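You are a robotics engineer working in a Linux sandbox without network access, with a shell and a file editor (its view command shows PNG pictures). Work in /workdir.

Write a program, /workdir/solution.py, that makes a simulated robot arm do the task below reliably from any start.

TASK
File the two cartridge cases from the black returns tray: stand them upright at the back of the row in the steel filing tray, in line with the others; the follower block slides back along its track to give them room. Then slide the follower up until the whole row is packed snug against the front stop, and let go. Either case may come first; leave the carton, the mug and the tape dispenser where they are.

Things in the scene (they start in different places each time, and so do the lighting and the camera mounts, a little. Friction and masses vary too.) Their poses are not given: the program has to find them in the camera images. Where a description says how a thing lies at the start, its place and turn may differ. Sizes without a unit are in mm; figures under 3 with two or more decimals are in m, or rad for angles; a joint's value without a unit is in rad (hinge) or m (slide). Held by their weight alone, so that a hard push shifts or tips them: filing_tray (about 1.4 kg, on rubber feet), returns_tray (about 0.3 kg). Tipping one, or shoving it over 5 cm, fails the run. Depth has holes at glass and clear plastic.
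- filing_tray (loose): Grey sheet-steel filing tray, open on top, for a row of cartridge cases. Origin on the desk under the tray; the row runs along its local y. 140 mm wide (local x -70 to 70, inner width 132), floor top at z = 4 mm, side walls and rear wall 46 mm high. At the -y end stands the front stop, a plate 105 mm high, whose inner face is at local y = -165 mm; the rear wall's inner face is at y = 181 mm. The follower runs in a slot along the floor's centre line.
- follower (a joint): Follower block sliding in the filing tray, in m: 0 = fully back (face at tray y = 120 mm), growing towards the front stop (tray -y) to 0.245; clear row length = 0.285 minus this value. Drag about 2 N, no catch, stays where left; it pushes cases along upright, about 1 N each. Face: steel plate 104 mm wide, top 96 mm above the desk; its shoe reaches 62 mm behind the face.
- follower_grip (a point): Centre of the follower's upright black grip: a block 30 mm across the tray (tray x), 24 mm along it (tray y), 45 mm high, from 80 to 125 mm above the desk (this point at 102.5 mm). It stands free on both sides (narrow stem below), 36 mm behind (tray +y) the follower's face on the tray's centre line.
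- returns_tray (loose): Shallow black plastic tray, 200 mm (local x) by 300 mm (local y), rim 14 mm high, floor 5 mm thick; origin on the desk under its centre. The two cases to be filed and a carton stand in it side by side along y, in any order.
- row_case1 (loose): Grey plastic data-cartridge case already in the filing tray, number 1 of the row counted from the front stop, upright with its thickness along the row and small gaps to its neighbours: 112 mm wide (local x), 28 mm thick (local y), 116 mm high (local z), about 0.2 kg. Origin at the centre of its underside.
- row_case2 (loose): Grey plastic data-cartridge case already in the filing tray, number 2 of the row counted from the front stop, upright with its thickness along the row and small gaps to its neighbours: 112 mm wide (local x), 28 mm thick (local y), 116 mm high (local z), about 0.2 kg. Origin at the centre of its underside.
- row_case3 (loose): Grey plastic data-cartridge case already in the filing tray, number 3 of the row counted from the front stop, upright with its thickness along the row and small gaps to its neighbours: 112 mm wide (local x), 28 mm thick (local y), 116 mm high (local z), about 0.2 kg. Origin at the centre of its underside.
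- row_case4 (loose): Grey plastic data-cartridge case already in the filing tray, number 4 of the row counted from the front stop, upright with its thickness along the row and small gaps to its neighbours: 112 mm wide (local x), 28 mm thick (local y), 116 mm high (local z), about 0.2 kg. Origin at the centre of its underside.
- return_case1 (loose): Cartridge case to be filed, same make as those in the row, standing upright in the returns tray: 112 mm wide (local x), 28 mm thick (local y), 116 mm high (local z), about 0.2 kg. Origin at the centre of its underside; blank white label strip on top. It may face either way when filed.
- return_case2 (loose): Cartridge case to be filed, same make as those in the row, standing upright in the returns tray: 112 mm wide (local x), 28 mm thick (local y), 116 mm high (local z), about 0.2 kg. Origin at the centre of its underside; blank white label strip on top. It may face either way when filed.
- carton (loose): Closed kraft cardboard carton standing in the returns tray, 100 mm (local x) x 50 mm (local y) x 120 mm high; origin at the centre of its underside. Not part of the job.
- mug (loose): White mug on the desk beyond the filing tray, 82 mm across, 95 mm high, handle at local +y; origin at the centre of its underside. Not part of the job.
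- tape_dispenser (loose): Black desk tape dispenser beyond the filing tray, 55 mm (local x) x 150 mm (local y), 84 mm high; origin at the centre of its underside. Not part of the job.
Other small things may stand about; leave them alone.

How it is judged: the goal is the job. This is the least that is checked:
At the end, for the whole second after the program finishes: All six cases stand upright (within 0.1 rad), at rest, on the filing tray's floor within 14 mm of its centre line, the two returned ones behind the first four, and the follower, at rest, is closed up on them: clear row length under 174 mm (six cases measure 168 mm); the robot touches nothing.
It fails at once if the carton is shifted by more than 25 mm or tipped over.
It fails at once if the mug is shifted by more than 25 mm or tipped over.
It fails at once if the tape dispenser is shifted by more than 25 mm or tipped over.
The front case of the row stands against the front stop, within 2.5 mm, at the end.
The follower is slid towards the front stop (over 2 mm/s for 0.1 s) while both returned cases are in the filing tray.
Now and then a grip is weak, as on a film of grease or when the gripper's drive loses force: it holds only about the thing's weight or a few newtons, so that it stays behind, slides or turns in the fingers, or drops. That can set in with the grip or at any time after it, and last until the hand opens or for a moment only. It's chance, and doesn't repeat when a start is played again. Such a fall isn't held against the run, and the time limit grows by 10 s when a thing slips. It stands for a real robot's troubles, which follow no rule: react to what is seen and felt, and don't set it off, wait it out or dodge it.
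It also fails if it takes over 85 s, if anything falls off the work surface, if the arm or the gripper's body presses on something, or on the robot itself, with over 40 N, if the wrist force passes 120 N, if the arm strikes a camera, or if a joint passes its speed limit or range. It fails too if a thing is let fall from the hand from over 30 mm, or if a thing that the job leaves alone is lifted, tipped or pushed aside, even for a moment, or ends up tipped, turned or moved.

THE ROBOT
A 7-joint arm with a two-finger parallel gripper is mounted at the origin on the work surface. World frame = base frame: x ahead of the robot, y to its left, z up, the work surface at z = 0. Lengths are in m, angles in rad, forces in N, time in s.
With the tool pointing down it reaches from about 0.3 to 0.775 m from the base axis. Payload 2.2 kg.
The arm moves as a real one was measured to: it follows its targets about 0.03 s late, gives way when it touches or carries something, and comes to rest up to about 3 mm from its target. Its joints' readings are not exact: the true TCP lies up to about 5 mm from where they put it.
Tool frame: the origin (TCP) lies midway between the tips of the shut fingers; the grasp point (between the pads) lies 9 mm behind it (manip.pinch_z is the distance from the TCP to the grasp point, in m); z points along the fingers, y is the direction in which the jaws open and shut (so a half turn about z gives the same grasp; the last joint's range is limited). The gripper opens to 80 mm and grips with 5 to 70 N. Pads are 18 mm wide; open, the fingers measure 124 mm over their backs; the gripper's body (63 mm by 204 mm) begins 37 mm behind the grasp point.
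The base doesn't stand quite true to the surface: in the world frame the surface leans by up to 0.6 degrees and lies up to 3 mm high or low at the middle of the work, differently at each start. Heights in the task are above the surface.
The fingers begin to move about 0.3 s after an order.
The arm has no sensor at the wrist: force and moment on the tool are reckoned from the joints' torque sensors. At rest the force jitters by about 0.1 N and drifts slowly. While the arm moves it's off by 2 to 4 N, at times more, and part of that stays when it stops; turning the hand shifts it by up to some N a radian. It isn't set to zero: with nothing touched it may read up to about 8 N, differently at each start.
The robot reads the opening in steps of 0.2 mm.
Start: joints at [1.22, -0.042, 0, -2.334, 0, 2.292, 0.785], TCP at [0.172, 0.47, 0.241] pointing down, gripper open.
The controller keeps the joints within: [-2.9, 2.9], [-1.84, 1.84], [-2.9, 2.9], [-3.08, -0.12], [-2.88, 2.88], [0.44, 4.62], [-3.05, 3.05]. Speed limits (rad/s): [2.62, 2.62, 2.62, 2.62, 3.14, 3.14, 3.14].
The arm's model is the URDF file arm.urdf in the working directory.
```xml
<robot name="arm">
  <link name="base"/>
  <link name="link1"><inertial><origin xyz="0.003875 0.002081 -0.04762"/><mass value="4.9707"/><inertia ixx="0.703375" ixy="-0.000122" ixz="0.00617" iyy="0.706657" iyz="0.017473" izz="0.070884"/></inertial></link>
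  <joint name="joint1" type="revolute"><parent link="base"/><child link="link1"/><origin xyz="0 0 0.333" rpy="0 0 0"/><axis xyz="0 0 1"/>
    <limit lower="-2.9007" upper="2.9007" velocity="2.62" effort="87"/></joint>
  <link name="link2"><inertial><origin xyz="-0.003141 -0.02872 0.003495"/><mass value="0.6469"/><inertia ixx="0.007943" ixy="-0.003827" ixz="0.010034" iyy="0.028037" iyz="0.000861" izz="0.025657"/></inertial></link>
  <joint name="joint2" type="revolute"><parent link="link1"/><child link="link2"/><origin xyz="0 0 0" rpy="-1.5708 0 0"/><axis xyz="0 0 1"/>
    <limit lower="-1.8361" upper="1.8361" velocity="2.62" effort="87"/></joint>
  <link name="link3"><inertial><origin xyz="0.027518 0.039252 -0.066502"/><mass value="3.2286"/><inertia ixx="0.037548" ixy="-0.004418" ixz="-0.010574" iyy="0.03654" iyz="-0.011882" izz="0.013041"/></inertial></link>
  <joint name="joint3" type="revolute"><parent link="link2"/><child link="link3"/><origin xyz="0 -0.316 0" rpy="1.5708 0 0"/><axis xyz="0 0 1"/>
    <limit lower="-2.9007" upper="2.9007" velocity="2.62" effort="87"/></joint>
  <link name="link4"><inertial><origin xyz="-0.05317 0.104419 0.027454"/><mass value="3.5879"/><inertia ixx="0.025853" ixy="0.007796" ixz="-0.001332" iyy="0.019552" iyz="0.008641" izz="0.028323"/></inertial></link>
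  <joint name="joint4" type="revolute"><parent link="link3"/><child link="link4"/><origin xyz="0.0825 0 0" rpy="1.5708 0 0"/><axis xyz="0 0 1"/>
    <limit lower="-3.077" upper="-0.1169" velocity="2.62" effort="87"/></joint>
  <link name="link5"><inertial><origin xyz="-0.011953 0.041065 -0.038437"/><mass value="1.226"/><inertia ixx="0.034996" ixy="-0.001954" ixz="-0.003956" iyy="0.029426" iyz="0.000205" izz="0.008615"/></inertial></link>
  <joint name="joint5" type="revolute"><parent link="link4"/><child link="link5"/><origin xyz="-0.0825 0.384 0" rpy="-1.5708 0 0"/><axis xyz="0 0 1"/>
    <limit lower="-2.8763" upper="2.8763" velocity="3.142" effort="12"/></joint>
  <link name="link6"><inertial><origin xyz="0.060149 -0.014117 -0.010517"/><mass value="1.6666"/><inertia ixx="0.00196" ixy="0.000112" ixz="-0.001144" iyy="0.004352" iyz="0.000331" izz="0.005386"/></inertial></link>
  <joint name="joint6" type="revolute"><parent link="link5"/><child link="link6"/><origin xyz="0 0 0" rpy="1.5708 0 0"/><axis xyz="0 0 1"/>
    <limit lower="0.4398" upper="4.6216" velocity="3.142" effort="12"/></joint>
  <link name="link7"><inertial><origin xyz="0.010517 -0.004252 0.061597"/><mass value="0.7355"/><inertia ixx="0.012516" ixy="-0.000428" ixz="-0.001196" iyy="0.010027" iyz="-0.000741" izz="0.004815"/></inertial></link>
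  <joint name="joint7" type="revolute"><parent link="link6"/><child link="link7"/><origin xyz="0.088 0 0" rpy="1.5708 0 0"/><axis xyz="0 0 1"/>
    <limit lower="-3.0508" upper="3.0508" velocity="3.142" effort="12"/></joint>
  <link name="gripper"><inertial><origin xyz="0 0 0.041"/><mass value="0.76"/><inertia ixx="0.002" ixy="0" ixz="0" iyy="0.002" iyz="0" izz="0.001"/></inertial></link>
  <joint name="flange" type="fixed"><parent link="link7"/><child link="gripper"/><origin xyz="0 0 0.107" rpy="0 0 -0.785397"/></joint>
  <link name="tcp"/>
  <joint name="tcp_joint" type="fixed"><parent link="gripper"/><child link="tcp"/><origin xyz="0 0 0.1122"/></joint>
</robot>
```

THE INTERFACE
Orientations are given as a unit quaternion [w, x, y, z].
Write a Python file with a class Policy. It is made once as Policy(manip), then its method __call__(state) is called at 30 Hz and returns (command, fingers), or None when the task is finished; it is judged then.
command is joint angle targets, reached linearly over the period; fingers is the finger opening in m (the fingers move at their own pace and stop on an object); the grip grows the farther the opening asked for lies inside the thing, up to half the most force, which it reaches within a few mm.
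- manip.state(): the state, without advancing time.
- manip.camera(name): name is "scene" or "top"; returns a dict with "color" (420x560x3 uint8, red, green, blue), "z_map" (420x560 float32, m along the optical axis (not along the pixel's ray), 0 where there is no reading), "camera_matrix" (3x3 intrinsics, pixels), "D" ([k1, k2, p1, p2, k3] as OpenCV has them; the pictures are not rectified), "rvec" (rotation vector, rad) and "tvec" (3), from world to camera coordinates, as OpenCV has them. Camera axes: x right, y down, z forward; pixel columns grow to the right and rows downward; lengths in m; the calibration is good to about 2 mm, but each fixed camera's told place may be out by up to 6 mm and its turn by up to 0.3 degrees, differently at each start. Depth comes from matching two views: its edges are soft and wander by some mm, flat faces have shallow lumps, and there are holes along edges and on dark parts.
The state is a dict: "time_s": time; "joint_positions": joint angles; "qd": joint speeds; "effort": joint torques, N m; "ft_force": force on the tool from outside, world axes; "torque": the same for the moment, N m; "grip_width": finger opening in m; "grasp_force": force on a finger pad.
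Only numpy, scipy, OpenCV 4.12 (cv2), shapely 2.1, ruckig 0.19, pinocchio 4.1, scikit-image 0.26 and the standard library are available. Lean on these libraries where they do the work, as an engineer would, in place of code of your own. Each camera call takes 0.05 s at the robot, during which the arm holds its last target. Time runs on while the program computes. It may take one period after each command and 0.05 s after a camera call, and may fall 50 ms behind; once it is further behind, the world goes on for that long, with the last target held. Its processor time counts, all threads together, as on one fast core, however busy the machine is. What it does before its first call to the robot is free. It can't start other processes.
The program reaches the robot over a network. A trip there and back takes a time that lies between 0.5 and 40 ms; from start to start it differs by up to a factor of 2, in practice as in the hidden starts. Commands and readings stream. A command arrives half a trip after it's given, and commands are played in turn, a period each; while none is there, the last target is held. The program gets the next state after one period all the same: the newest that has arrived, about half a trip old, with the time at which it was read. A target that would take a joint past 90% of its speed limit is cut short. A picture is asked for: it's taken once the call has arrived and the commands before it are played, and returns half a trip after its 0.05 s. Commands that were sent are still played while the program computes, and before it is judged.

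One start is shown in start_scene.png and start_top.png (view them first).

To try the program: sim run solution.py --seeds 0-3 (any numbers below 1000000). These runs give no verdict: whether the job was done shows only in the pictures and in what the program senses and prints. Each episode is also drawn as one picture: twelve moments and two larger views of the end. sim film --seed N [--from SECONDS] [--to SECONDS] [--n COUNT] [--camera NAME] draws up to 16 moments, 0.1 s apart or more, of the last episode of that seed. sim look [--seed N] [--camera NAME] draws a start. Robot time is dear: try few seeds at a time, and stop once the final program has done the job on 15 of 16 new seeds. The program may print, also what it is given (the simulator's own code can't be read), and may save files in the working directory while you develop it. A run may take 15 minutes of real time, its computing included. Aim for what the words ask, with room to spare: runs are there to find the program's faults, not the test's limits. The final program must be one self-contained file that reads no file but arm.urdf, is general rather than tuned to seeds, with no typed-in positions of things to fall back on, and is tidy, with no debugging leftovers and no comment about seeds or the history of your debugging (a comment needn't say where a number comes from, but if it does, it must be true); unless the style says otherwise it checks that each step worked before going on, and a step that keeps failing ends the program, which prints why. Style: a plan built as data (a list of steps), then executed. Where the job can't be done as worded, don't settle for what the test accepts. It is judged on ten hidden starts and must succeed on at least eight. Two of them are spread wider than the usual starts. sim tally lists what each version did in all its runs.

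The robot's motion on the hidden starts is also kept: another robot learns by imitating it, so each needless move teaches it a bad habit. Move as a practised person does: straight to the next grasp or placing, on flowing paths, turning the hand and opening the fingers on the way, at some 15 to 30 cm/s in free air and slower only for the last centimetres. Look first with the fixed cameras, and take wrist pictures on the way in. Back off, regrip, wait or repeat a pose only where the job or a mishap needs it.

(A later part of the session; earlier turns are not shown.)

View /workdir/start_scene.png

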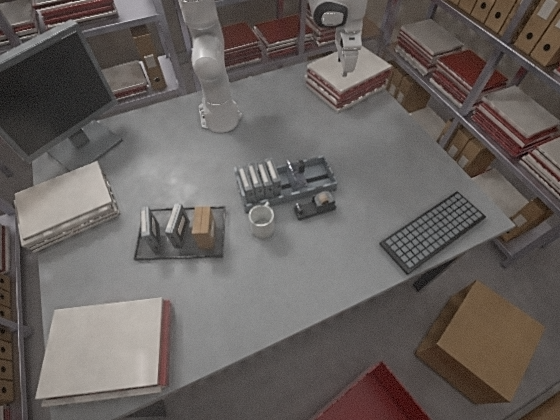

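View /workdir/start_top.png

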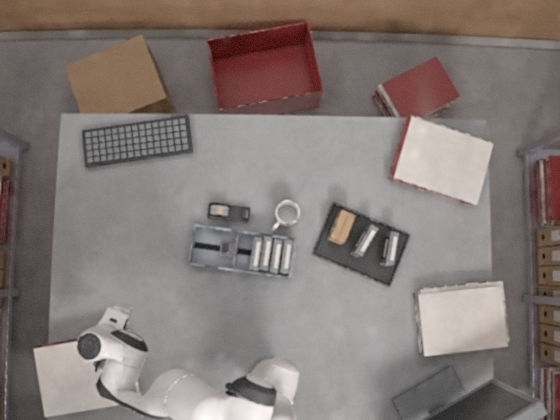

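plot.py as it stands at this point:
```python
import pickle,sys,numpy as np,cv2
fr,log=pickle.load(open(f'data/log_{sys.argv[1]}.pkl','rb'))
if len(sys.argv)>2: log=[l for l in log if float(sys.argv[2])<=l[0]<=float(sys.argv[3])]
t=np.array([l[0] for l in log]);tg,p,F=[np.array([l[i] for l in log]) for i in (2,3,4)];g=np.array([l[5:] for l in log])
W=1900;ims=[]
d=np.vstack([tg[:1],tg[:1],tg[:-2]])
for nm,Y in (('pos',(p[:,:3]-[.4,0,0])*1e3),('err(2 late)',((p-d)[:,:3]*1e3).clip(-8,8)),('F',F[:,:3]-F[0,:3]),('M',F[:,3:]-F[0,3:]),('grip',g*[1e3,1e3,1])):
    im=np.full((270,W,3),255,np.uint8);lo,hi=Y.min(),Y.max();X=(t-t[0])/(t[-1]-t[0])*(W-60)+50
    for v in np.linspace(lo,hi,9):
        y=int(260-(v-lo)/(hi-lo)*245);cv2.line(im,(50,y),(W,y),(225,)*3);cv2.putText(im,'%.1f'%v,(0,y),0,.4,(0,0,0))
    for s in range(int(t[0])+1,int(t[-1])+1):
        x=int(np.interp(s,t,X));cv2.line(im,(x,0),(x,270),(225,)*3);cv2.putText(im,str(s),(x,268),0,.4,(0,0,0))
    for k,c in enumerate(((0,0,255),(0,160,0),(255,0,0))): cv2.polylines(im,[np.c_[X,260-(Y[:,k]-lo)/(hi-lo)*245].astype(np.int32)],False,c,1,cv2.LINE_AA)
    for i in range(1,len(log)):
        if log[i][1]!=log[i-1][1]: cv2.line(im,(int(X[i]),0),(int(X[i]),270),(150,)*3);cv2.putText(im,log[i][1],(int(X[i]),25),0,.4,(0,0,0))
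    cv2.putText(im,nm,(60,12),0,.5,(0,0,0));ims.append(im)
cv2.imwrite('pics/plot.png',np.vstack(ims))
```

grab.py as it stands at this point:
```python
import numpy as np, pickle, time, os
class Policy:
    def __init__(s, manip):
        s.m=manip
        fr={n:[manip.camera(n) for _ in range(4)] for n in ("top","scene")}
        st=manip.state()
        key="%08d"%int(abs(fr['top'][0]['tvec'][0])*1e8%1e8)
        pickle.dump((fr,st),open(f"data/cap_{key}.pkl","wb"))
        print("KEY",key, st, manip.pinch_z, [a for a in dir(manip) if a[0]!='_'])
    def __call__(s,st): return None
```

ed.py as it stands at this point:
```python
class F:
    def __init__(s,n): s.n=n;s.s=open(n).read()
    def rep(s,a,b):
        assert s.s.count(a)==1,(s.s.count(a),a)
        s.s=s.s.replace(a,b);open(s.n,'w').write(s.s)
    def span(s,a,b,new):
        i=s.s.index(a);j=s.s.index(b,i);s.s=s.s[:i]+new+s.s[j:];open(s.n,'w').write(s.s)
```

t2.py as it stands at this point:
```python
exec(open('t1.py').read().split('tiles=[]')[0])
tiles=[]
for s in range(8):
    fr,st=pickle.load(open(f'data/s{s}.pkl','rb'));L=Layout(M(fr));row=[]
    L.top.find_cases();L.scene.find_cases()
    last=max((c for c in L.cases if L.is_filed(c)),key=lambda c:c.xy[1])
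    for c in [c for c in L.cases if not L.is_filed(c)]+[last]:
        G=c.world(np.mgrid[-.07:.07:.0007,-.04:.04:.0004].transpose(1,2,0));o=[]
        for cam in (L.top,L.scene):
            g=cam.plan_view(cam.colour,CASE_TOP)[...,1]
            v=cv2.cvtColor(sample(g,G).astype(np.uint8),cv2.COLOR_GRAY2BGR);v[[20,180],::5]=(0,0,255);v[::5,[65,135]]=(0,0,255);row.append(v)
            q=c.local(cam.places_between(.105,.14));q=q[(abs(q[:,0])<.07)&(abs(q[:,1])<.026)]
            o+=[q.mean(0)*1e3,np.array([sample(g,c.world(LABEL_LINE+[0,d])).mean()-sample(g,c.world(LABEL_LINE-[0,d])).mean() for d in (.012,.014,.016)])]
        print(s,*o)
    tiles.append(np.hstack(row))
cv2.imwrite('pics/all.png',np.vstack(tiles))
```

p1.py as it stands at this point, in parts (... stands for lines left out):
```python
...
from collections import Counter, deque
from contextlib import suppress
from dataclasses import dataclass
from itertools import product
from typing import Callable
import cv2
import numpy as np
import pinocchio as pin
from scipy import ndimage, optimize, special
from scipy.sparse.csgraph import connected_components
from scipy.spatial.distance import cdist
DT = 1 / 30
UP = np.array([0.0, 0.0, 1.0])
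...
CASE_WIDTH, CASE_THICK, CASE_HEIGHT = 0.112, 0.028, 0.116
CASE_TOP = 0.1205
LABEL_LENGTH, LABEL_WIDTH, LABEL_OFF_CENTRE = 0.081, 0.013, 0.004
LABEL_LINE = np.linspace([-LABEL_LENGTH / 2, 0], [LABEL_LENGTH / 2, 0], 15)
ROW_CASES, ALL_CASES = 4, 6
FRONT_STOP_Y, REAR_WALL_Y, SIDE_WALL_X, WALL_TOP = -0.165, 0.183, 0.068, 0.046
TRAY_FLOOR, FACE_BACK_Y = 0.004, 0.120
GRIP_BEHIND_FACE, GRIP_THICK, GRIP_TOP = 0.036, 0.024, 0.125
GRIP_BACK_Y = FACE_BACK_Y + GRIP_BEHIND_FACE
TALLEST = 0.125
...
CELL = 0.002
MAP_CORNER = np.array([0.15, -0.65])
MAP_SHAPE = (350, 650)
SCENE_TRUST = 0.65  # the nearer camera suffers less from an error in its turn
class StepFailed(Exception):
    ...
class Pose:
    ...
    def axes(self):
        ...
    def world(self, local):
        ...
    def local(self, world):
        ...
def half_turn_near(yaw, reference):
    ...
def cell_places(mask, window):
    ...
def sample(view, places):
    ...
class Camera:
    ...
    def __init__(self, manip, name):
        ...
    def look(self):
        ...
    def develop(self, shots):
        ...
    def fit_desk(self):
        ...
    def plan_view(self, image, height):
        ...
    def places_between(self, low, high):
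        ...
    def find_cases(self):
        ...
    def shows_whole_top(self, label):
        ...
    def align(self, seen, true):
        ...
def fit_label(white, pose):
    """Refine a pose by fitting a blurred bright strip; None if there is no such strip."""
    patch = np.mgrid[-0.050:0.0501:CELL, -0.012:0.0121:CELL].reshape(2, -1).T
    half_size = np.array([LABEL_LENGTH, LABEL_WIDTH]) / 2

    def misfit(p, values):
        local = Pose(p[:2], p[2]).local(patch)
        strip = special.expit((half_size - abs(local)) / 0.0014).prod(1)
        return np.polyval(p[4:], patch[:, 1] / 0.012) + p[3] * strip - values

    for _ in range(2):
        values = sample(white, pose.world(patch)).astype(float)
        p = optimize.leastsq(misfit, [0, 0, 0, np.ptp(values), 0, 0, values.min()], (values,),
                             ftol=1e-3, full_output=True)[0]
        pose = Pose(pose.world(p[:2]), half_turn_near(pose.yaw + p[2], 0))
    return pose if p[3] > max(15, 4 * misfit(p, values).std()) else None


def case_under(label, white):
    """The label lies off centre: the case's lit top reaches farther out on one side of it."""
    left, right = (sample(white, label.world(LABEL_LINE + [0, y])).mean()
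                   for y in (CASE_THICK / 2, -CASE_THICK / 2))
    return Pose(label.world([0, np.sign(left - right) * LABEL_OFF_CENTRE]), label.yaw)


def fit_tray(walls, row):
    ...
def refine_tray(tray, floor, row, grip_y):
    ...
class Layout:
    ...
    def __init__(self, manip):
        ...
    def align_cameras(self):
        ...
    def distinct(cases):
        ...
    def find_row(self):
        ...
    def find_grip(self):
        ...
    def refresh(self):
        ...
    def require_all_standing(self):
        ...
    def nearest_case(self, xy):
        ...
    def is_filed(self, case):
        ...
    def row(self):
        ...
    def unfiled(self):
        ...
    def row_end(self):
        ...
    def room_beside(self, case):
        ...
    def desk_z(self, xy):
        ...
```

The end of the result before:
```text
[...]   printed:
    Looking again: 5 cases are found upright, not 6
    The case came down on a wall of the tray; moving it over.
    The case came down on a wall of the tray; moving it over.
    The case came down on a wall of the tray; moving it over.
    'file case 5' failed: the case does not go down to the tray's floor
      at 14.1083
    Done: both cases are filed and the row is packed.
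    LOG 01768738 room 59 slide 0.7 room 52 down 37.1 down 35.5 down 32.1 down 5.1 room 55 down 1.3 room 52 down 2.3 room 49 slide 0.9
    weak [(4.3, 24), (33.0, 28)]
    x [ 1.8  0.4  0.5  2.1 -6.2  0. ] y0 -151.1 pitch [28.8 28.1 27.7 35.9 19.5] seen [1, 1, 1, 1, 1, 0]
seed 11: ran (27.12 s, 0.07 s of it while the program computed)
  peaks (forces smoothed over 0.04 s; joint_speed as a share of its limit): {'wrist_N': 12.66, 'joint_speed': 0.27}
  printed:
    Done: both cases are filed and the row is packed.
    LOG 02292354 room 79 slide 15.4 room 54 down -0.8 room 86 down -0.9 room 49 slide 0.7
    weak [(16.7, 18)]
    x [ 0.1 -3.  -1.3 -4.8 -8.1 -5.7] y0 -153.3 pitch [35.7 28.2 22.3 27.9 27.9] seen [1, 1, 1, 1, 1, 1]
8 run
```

```bash
cd /workdir; cat > t3.py <<'E'
import pickle,time,sys
from p1 import *
np.set_printoptions(precision=1,suppress=True,linewidth=170)
class M:
    def __init__(s,fr): s.fr={k:list(v) for k,v in fr.items()}
    def camera(s,n): return s.fr[n].pop(0)
K=dict(zip(range(2,12),"01023107 00793241 00981873 01009322 01513875 00393266 02395480 02070919 01768738 02292354".split()))
if __name__=='__main__':
  for s,k in K.items():
    fr,log=pickle.load(open(f'data/log_{k}.pkl','rb'));m=M(fr)
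    if s==10: continue
    L=Layout(m);T=L.tray;un=L.unfiled();g0=L.grip_y
    rel=[l for a,l in zip(log,log[1:]) if a[5]==0 and l[5]>0]
    pk=[l for a,l in zip(log,log[1:]) if a[1]!=l[1] and l[1][:4]=='file'][0]
    c=min(un,key=lambda c:np.linalg.norm(c.xy-pk[3][:2]))
    L.refresh();g=L.find_grip();L.refresh();L.refresh()
    c5=L.row()[4]
    print(s,'tray',T.xy*1e3,'tcp-stop %.1f'%((T.local(rel[0][3][:2])[1]-.156)*1e3),'gripseen %.1f'%(g*1e3-156),'tcp-case5',(T.local(rel[1][3][:2])-T.local(c5.xy))*1e3,'dyaw %.1f'%np.degrees(c5.yaw-rel[1][3][3]),'pick',c.local(pk[3][:2])*1e3,'turn %.0f'%np.degrees(T.yaw-c.yaw),'dy %.2f'%(c.xy[1]-c5.xy[1]),'topcorr',(L.top.to_world@[*T.xy,1])[:2]*1e3-T.xy*1e3)
E
python3 t3.py; python3 plot.py 01768738 7 16; sim film --seed 10 --from 11.5 --to 14.5 --n 6
cat > t4.py <<'E'
from t3 import *
fr,log=pickle.load(open(f'data/log_{K[10]}.pkl','rb'))
cv2.imwrite('pics/z.png',np.vstack([np.hstack([cv2.resize(fr[n][i]['color'][a:a+140,b:b+280,::-1],None,fx=3.3,fy=3.3,interpolation=cv2.INTER_CUBIC) for n,a,b in (('top',180,150),('scene',130,130))]) for i in (0,4,5,7)]))
m=M(fr)
for n in('top','scene'):
    c=Camera(m,n);print(n,[np.r_[p.xy*1e3,np.degrees(p.yaw)] for p in c.find_cases()])
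for n in('top','scene'):
    c=Camera(m,n);print(n,[np.r_[p.xy*1e3,np.degrees(p.yaw)] for p in c.find_cases()])
E
python3 t4.py
```

View /workdir/pics/plot.png

View /workdir/pics/z.png

```text
2 tray [ 550.1 -133. ] tcp-stop 1.1 gripseen 2.0 tcp-case5 [4.6 2.8] dyaw -0.2 pick [1.6 5.2] turn -27 dy 0.41 topcorr [-6.   2.3]
3 tray [509.4 104.6] tcp-stop 8.0 gripseen -0.9 tcp-case5 [-2.5  9. ] dyaw 0.2 pick [-0.7  9.1] turn 7 dy -0.32 topcorr [1.5 3.2]
4 tray [ 585.5 -121.3] tcp-stop 9.1 gripseen 0.8 tcp-case5 [6.1 9.6] dyaw 0.1 pick [2.8 8.8] turn -15 dy 0.45 topcorr [1.3 0.2]
5 tray [535.8 289.7] tcp-stop 6.5 gripseen -0.8 tcp-case5 [-3.1  7.1] dyaw -0.4 pick [0.8 6.6] turn -2 dy -0.52 topcorr [-0.4 -2. ]
6 tray [ 428.7 -154.9] tcp-stop 6.3 gripseen 0.9 tcp-case5 [1.7 4.7] dyaw -0.1 pick [2.5 5.6] turn -20 dy 0.30 topcorr [0.9 3.7]
7 tray [493.  224.8] tcp-stop 4.0 gripseen 0.6 tcp-case5 [-3.3  4.8] dyaw 0.2 pick [1.4 3.8] turn -14 dy -0.55 topcorr [-2.5  3.6]
8 tray [ 550.1 -139.8] tcp-stop 8.2 gripseen -0.4 tcp-case5 [4.4 8.5] dyaw -0.3 pick [1.7 7.9] turn -9 dy 0.29 topcorr [3.9 0.5]
9 tray [506.6 126.2] tcp-stop 2.2 gripseen 0.3 tcp-case5 [-3.7  1.8] dyaw -0.3 pick [-0.2  2.1] turn 13 dy -0.54 topcorr [-8.2  1.3]
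11 tray [ 500.4 -159.3] tcp-stop 15.4 gripseen 3.3 tcp-case5 [ 5.3 15.6] dyaw 0.0 pick [ 9.4 12.2] turn -36 dy 0.40 topcorr [ 4.1 -3.4]
picture: /workdir/pics/part_0_10.png
top [array([453.6, 269.5,  48.2]), array([ 495.5, -281.2,   -9.9]), array([ 500.2, -247.7,  -10.9]), array([ 505.7, -215.9,  -10.7]), array([ 512.4, -182.2,  -10.2])]
scene [array([ 501.3, -277. ,   -9.8]), array([ 505.7, -243.6,  -10.9]), array([ 511.5, -212.2,  -10.7]), array([ 518. , -178.6,  -10. ])]
top [array([393.2, 323.7,  38.3]), array([453.7, 269.5,  48.2]), array([ 495.4, -281.2,   -9.9]), array([ 500.3, -247.7,  -10.9]), array([ 505.7, -215.9,  -10.8]), array([ 512.3, -182.2,  -10.2])]
scene [array([ 501.2, -277. ,   -9.8]), array([ 505.7, -243.6,  -10.9]), array([ 511.5, -212.2,  -10.8]), array([ 517.9, -178.6,  -10. ])]
```

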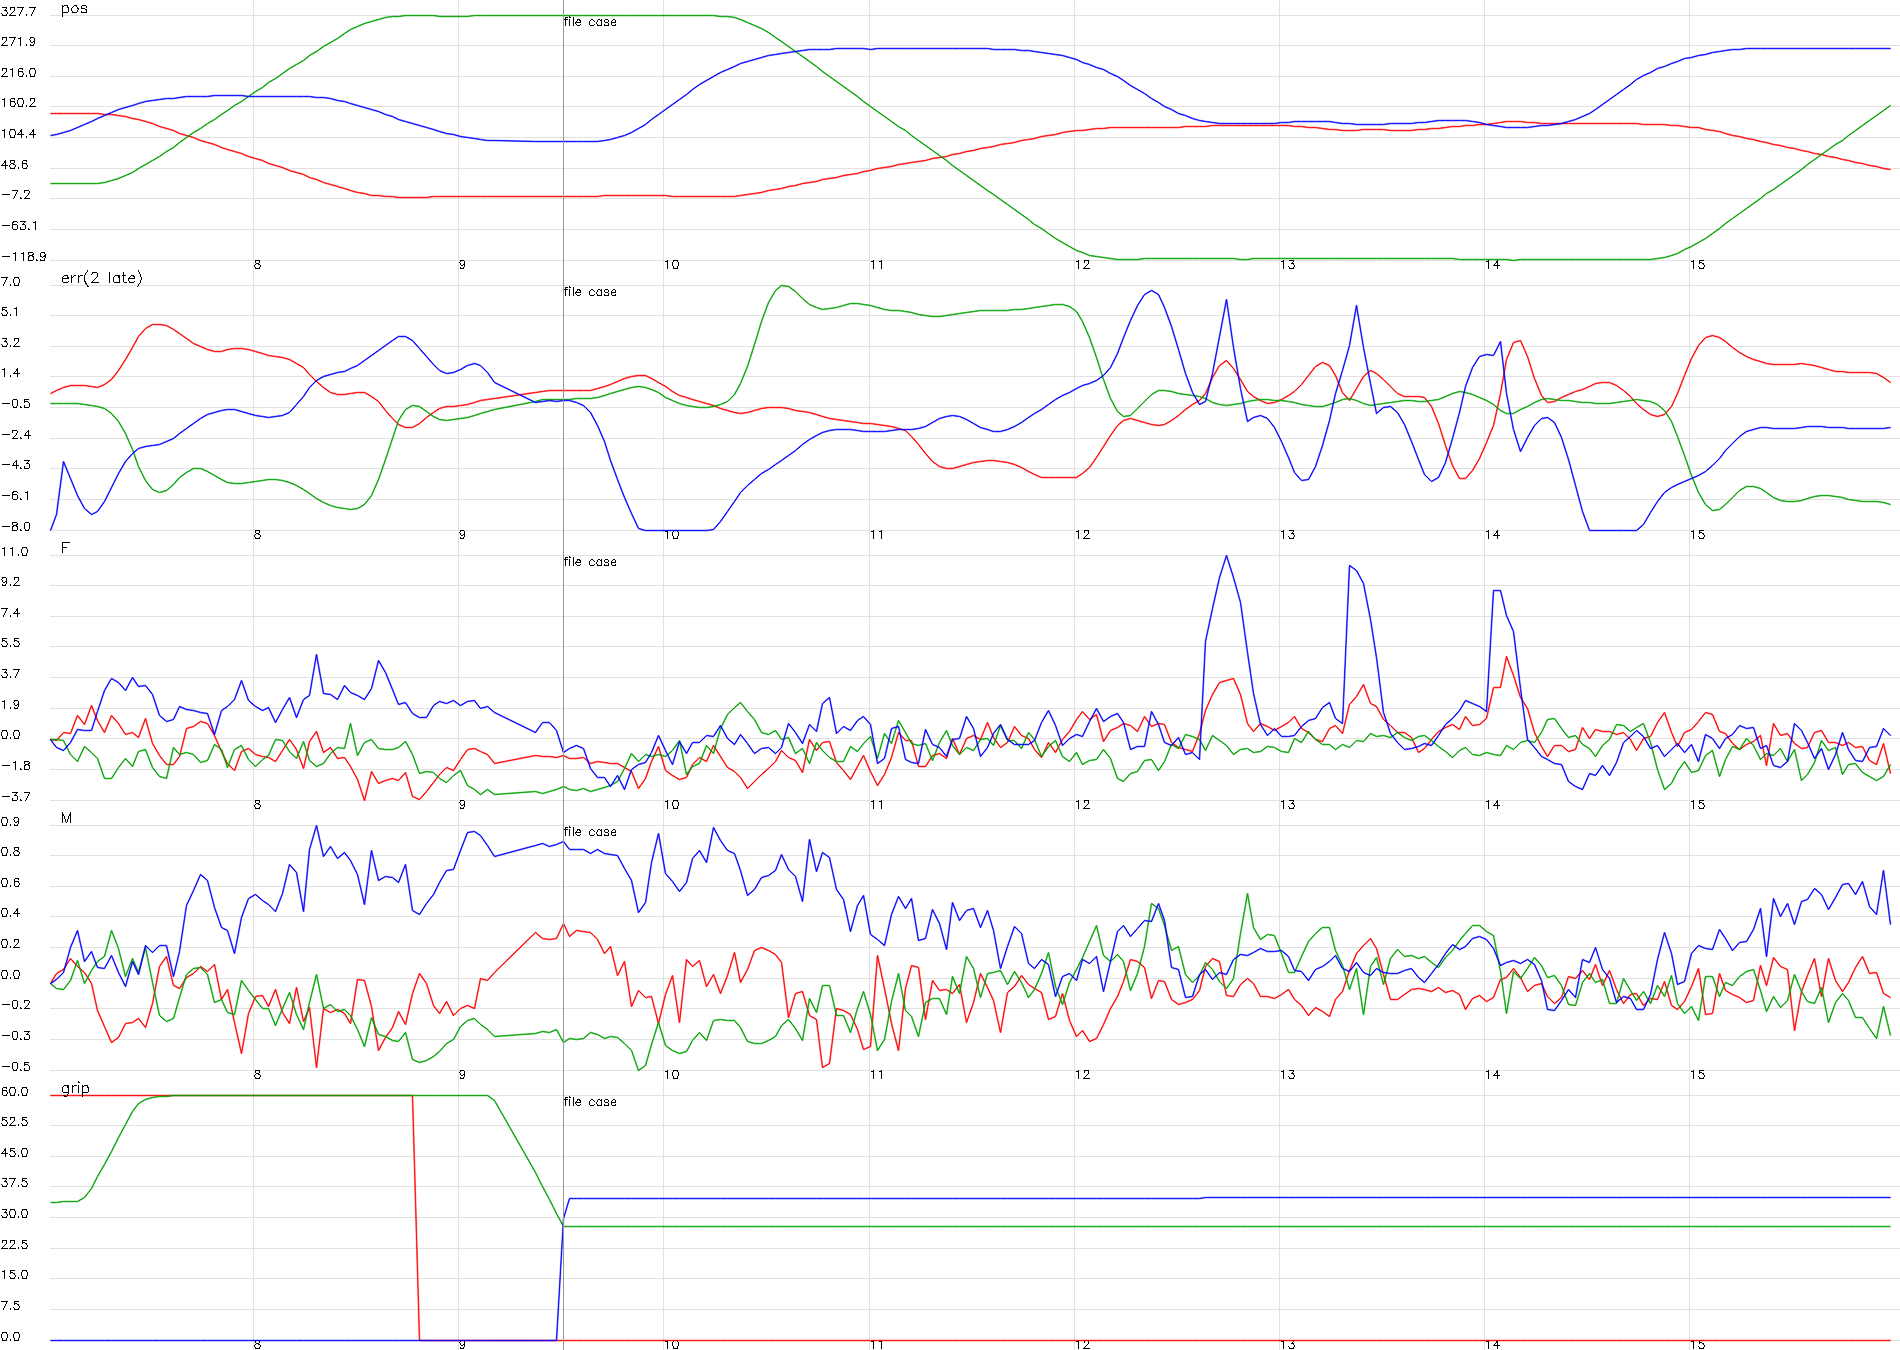

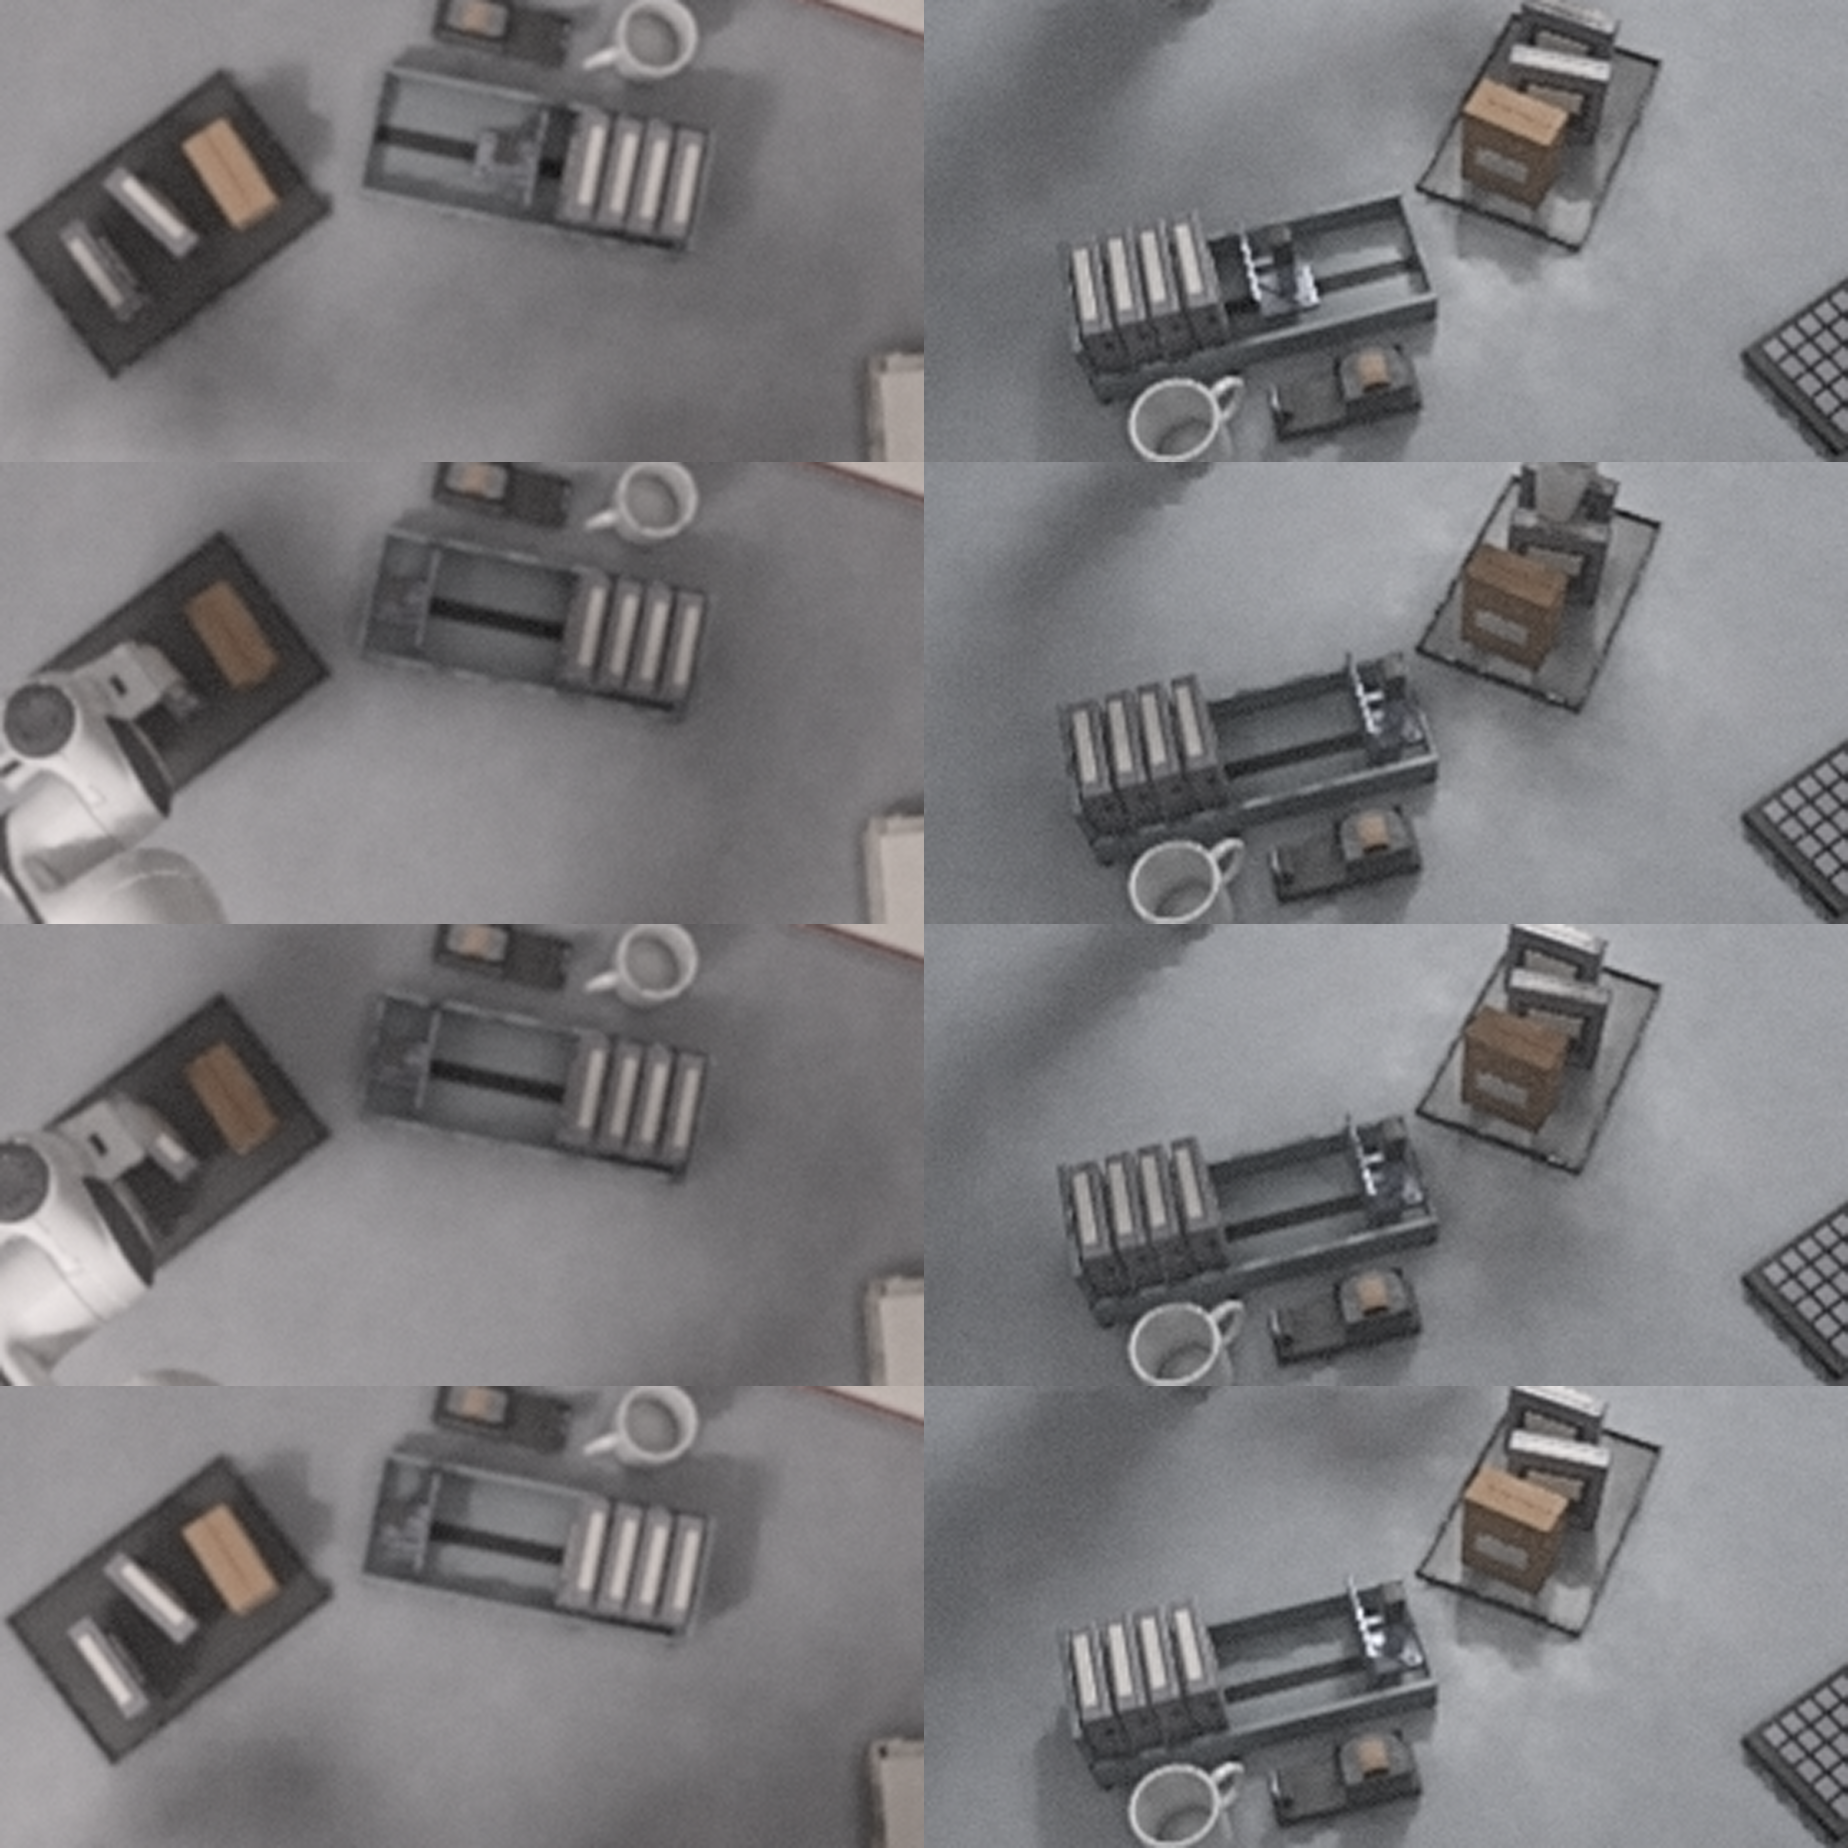

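```bash
cd /workdir; sed -i 's/print("KEY".*/print("KEY",key)/; s/range(4)/range(2)/' grab.py; sim run grab.py --seeds 100-123 | grep KEY | awk '{print "mv data/cap_"$2".pkl data/s"(NR+99)".pkl"}' | sh
python3 - <<'E'
import pickle
from t3 import K
for s in (8,9,10,11):
    fr,log=pickle.load(open(f'data/log_{K[s]}.pkl','rb'));pickle.dump(({k:v[:2] for k,v in fr.items()},None),open(f'data/s{s}.pkl','wb'))
from ed import F
f=F('p1.py')
f.rep('''        return np.polyval(p[4:], patch[:, 1] / 0.012) + p[3] * strip - values
''','''        light = 1 + p[7] * patch[:, 0] / 0.05
        return light * (p[3] * strip + np.polyval(p[4:7], patch[:, 1] / 0.012)) - values
''')
f.rep('''        p = optimize.leastsq(misfit, [0, 0, 0, np.ptp(values), 0, 0, values.min()], (values,),
                             ftol=1e-3, full_output=True)[0]
''','''        guess = [0, 0, 0, np.ptp(values), 0, 0, values.min(), 0]
        p = optimize.leastsq(misfit, guess, (values,), ftol=1e-3, full_output=True)[0]
''')
E
cat > t5.py <<'E'
import pickle,numpy as np
src=open('p1.py').read().replace("    return pose if p[3] >","    Q.append((round(p[3]),round(p[3]/misfit(p,values).std(),1)))\n    return pose if p[3] >").replace("    return Pose(label.world([0, np.sign","    S.append((label,left-right))\n    return Pose(label.world([0, np.sign")
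Q=[];S=[];exec(src)
np.set_printoptions(precision=1,suppress=True,linewidth=200)
class M:
    def __init__(s,fr): s.fr=fr;s.i=0
    def camera(s,n): s.i+=1; return s.fr[n][s.i%len(s.fr[n])]
tiles=[];ov=[]
for s in [8,9,10,11,*range(100,124)]:
    fr,st=pickle.load(open(f'data/s{s}.pkl','rb'));ov.append(fr['top'][0]['color'][130:350,100:470,::-1])
    try: L=Layout(M(fr))
    except StepFailed as e: print(s,e,Q[-14:]);continue
    n=len(L.scene.find_cases());Q.clear();S.clear();L.top.find_cases()
    print(s,L.tray.xy*1e3,'yaw %.0f grip %.0f'%(np.degrees(L.tray.yaw),L.grip_y*1e3),'scene',n,'top',len(Q),len(S),'min',np.min(Q,0),'rowx',np.round(L.tray.local([c.xy for c in L.row()]).mean(0)*1e3,1),*[np.r_[np.hypot(*c.xy)*1e3,np.degrees(c.yaw),L.room_beside(c).min()*1e3].round() for c in L.unfiled()])
    g=L.top.plan_view(L.top.colour,CASE_TOP)[...,1]
    for c,d in S:
        if L.is_filed(c): continue
        v=cv2.cvtColor(sample(g,c.world(np.mgrid[-.07:.07:.0008,-.04:.04:.0005].transpose(1,2,0))).astype(np.uint8),cv2.COLOR_GRAY2BGR)
        cv2.putText(v,'%d: %.0f'%(s,d),(2,12),0,.45,(0,255,255));tiles.append(v)
tiles+=[tiles[0]*0]*(-len(tiles)%8)
cv2.imwrite('pics/all.png',np.vstack([np.hstack(tiles[i:i+8]) for i in range(0,len(tiles),8)]))
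cv2.imwrite('pics/z.png',np.vstack([np.hstack(ov[i:i+4]) for i in range(0,28,4)]))
E
python3 t5.py
```

View /workdir/pics/all.png

View /workdir/pics/z.png

```text
8 [ 550.4 -139.7] yaw 8 grip 57 scene 6 top 6 6 min [48.  13.5] rowx [  0.  -95.8] [590.  29.  44.] [583.  17.  51.]
9 [506.3 126.2] yaw 8 grip 54 scene 6 top 6 6 min [66. 13.] rowx [  1.6 -94.9] [603. -16.  51.] [669.  -5.  57.]
10 5 cases are found upright, not 6 [(69, np.float64(14.2)), (74, np.float64(17.7)), (66, np.float64(15.0)), (54, np.float64(13.6)), (52, np.float64(17.5)), (54, np.float64(17.7)), (53, np.float64(17.9)), (55, np.float64(19.2)), (13, np.float64(2.0)), (33, np.float64(2.6)), (70, np.float64(7.9)), (67, np.float64(8.0)), (73, np.float64(8.0)), (72, np.float64(9.6))]
11 [ 500.2 -158.7] yaw -13 grip 65 scene 3 top 6 6 min [67.  15.1] rowx [ -1.5 -93.5] [600.  23.  54.] [661.   3.  53.]
100 [ 489.3 -180.6] yaw -13 grip 68 scene 5 top 6 6 min [74.  16.1] rowx [ -1.6 -96.8] [561.  -7.  47.] [637.  -9.  44.]
101 [553.4 310.3] yaw 2 grip 67 scene 6 top 6 6 min [75.  12.3] rowx [ -2.2 -93.5] [642.   1.  29.] [635.  -2.  43.]
102 [438.3 -95.5] yaw -5 grip 43 scene 6 top 6 6 min [59.  12.1] rowx [ -2.1 -95. ] [575.  28.  40.] [580.  41.  70.]
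103 [459.8 256.7] yaw 10 grip 32 scene 5 top 6 6 min [68.  14.7] rowx [ -0.2 -94.7] [462.  -8.  51.] [572.  -2.  50.]
104 [ 629.8 -134.3] yaw -10 grip 58 scene 6 top 6 6 min [56.  12.1] rowx [ -0.4 -93.2] [607.  18.  58.] [601.  10.  55.]
105 [ 567. -112.] yaw 0 grip 70 scene 6 top 6 6 min [70.  13.3] rowx [  0.3 -95. ] [541.  -2.  41.] [588. -12.  41.]
106 [573.2 222.2] yaw -1 grip 27 scene 6 top 6 6 min [70.  12.1] rowx [ -1.  -96.4] [562.  -9.  40.] [586. -18.  35.]
107 [ 554.7 -227.9] yaw 7 grip 62 scene 4 top 6 6 min [59.  13.4] rowx [  0.7 -95.6] [542.  21.  72.] [627.  32.  44.]
108 [ 644.6 -154.2] yaw -5 grip 69 scene 6 top 6 6 min [66.  15.4] rowx [  0.6 -95.3] [477.  -9.  46.] [429.  -5.  54.]
109 [434.9 230.8] yaw -5 grip 20 scene 6 top 6 5 min [74.  13.9] rowx [ -2.2 -96.4] [556. -28.  46.] [526.  -8.  38.]
110 [490.  253.8] yaw 0 grip 63 scene 6 top 6 6 min [56.   8.2] rowx [  1.4 -96.1] [570.  36.  54.] [597.  14.  41.]
111 [ 595.4 -235.5] yaw 4 grip 47 scene 5 top 6 6 min [76.  14.7] rowx [ -0.6 -93.3] [653.  46.  50.] [700.  38.  61.]
112 [ 536.2 -196.3] yaw -14 grip 35 scene 6 top 6 6 min [74.  14.8] rowx [  0.7 -94.1] [480. -11.  52.] [586.  -9.  48.]
113 [ 558.4 -229.8] yaw 3 grip 41 scene 6 top 6 6 min [67.  13.4] rowx [ -0.7 -96. ] [627.   5.  56.] [695.  13.  50.]
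114 [539.5 159.7] yaw 6 grip 46 scene 6 top 6 6 min [53.   9.4] rowx [ -0.8 -95.2] [609. -23.  38.] [578. -21.  37.]
115 [546.8 265.6] yaw 9 grip 59 scene 6 top 6 6 min [57.  16.6] rowx [  0.1 -94.8] [619.   4.  58.] [655.   1.  55.]
116 [ 456.8 -101.9] yaw 13 grip 51 scene 6 top 6 6 min [61.  14.5] rowx [  0.  -95.9] [567.  20.  59.] [527.  28.  55.]
117 [573.7 -88.4] yaw -4 grip 57 scene 6 top 6 6 min [49.   9.7] rowx [  1.2 -96. ] [555. -17.  55.] [605.  -7.  54.]
118 [488.5 137. ] yaw -8 grip 56 scene 6 top 6 6 min [70.  12.8] rowx [ -0.3 -94.9] [590. -18.  62.] [629.  -3.  45.]
119 [ 479.1 -286.9] yaw -10 grip 28 scene 3 top 7 6 min [53.   3.4] rowx [ -0.1 -99.3] [540. -11.  67.] [598. -11.  39.]
120 [ 593.3 -223. ] yaw 4 grip 26 scene 2 top 6 6 min [66.  12.1] rowx [ -1.  -95.5] [711.  17.  60.] [696.  14.  45.]
121 [ 504.9 -260.9] yaw 2 grip 30 scene 6 top 6 6 min [68.  15.6] rowx [ -1.3 -95.9] [534.   0.  54.] [545.  11.  56.]
122 [ 466.3 -147.6] yaw -8 grip 30 scene 6 top 6 6 min [66.  15.6] rowx [  0.9 -94.6] [537.   3.  49.] [517. -16.  56.]
123 [493.3 220.3] yaw -9 grip 71 scene 6 top 6 6 min [61.  13.1] rowx [ -0.4 -95.2] [603. -11.  39.] [609.   6.  74.]
```

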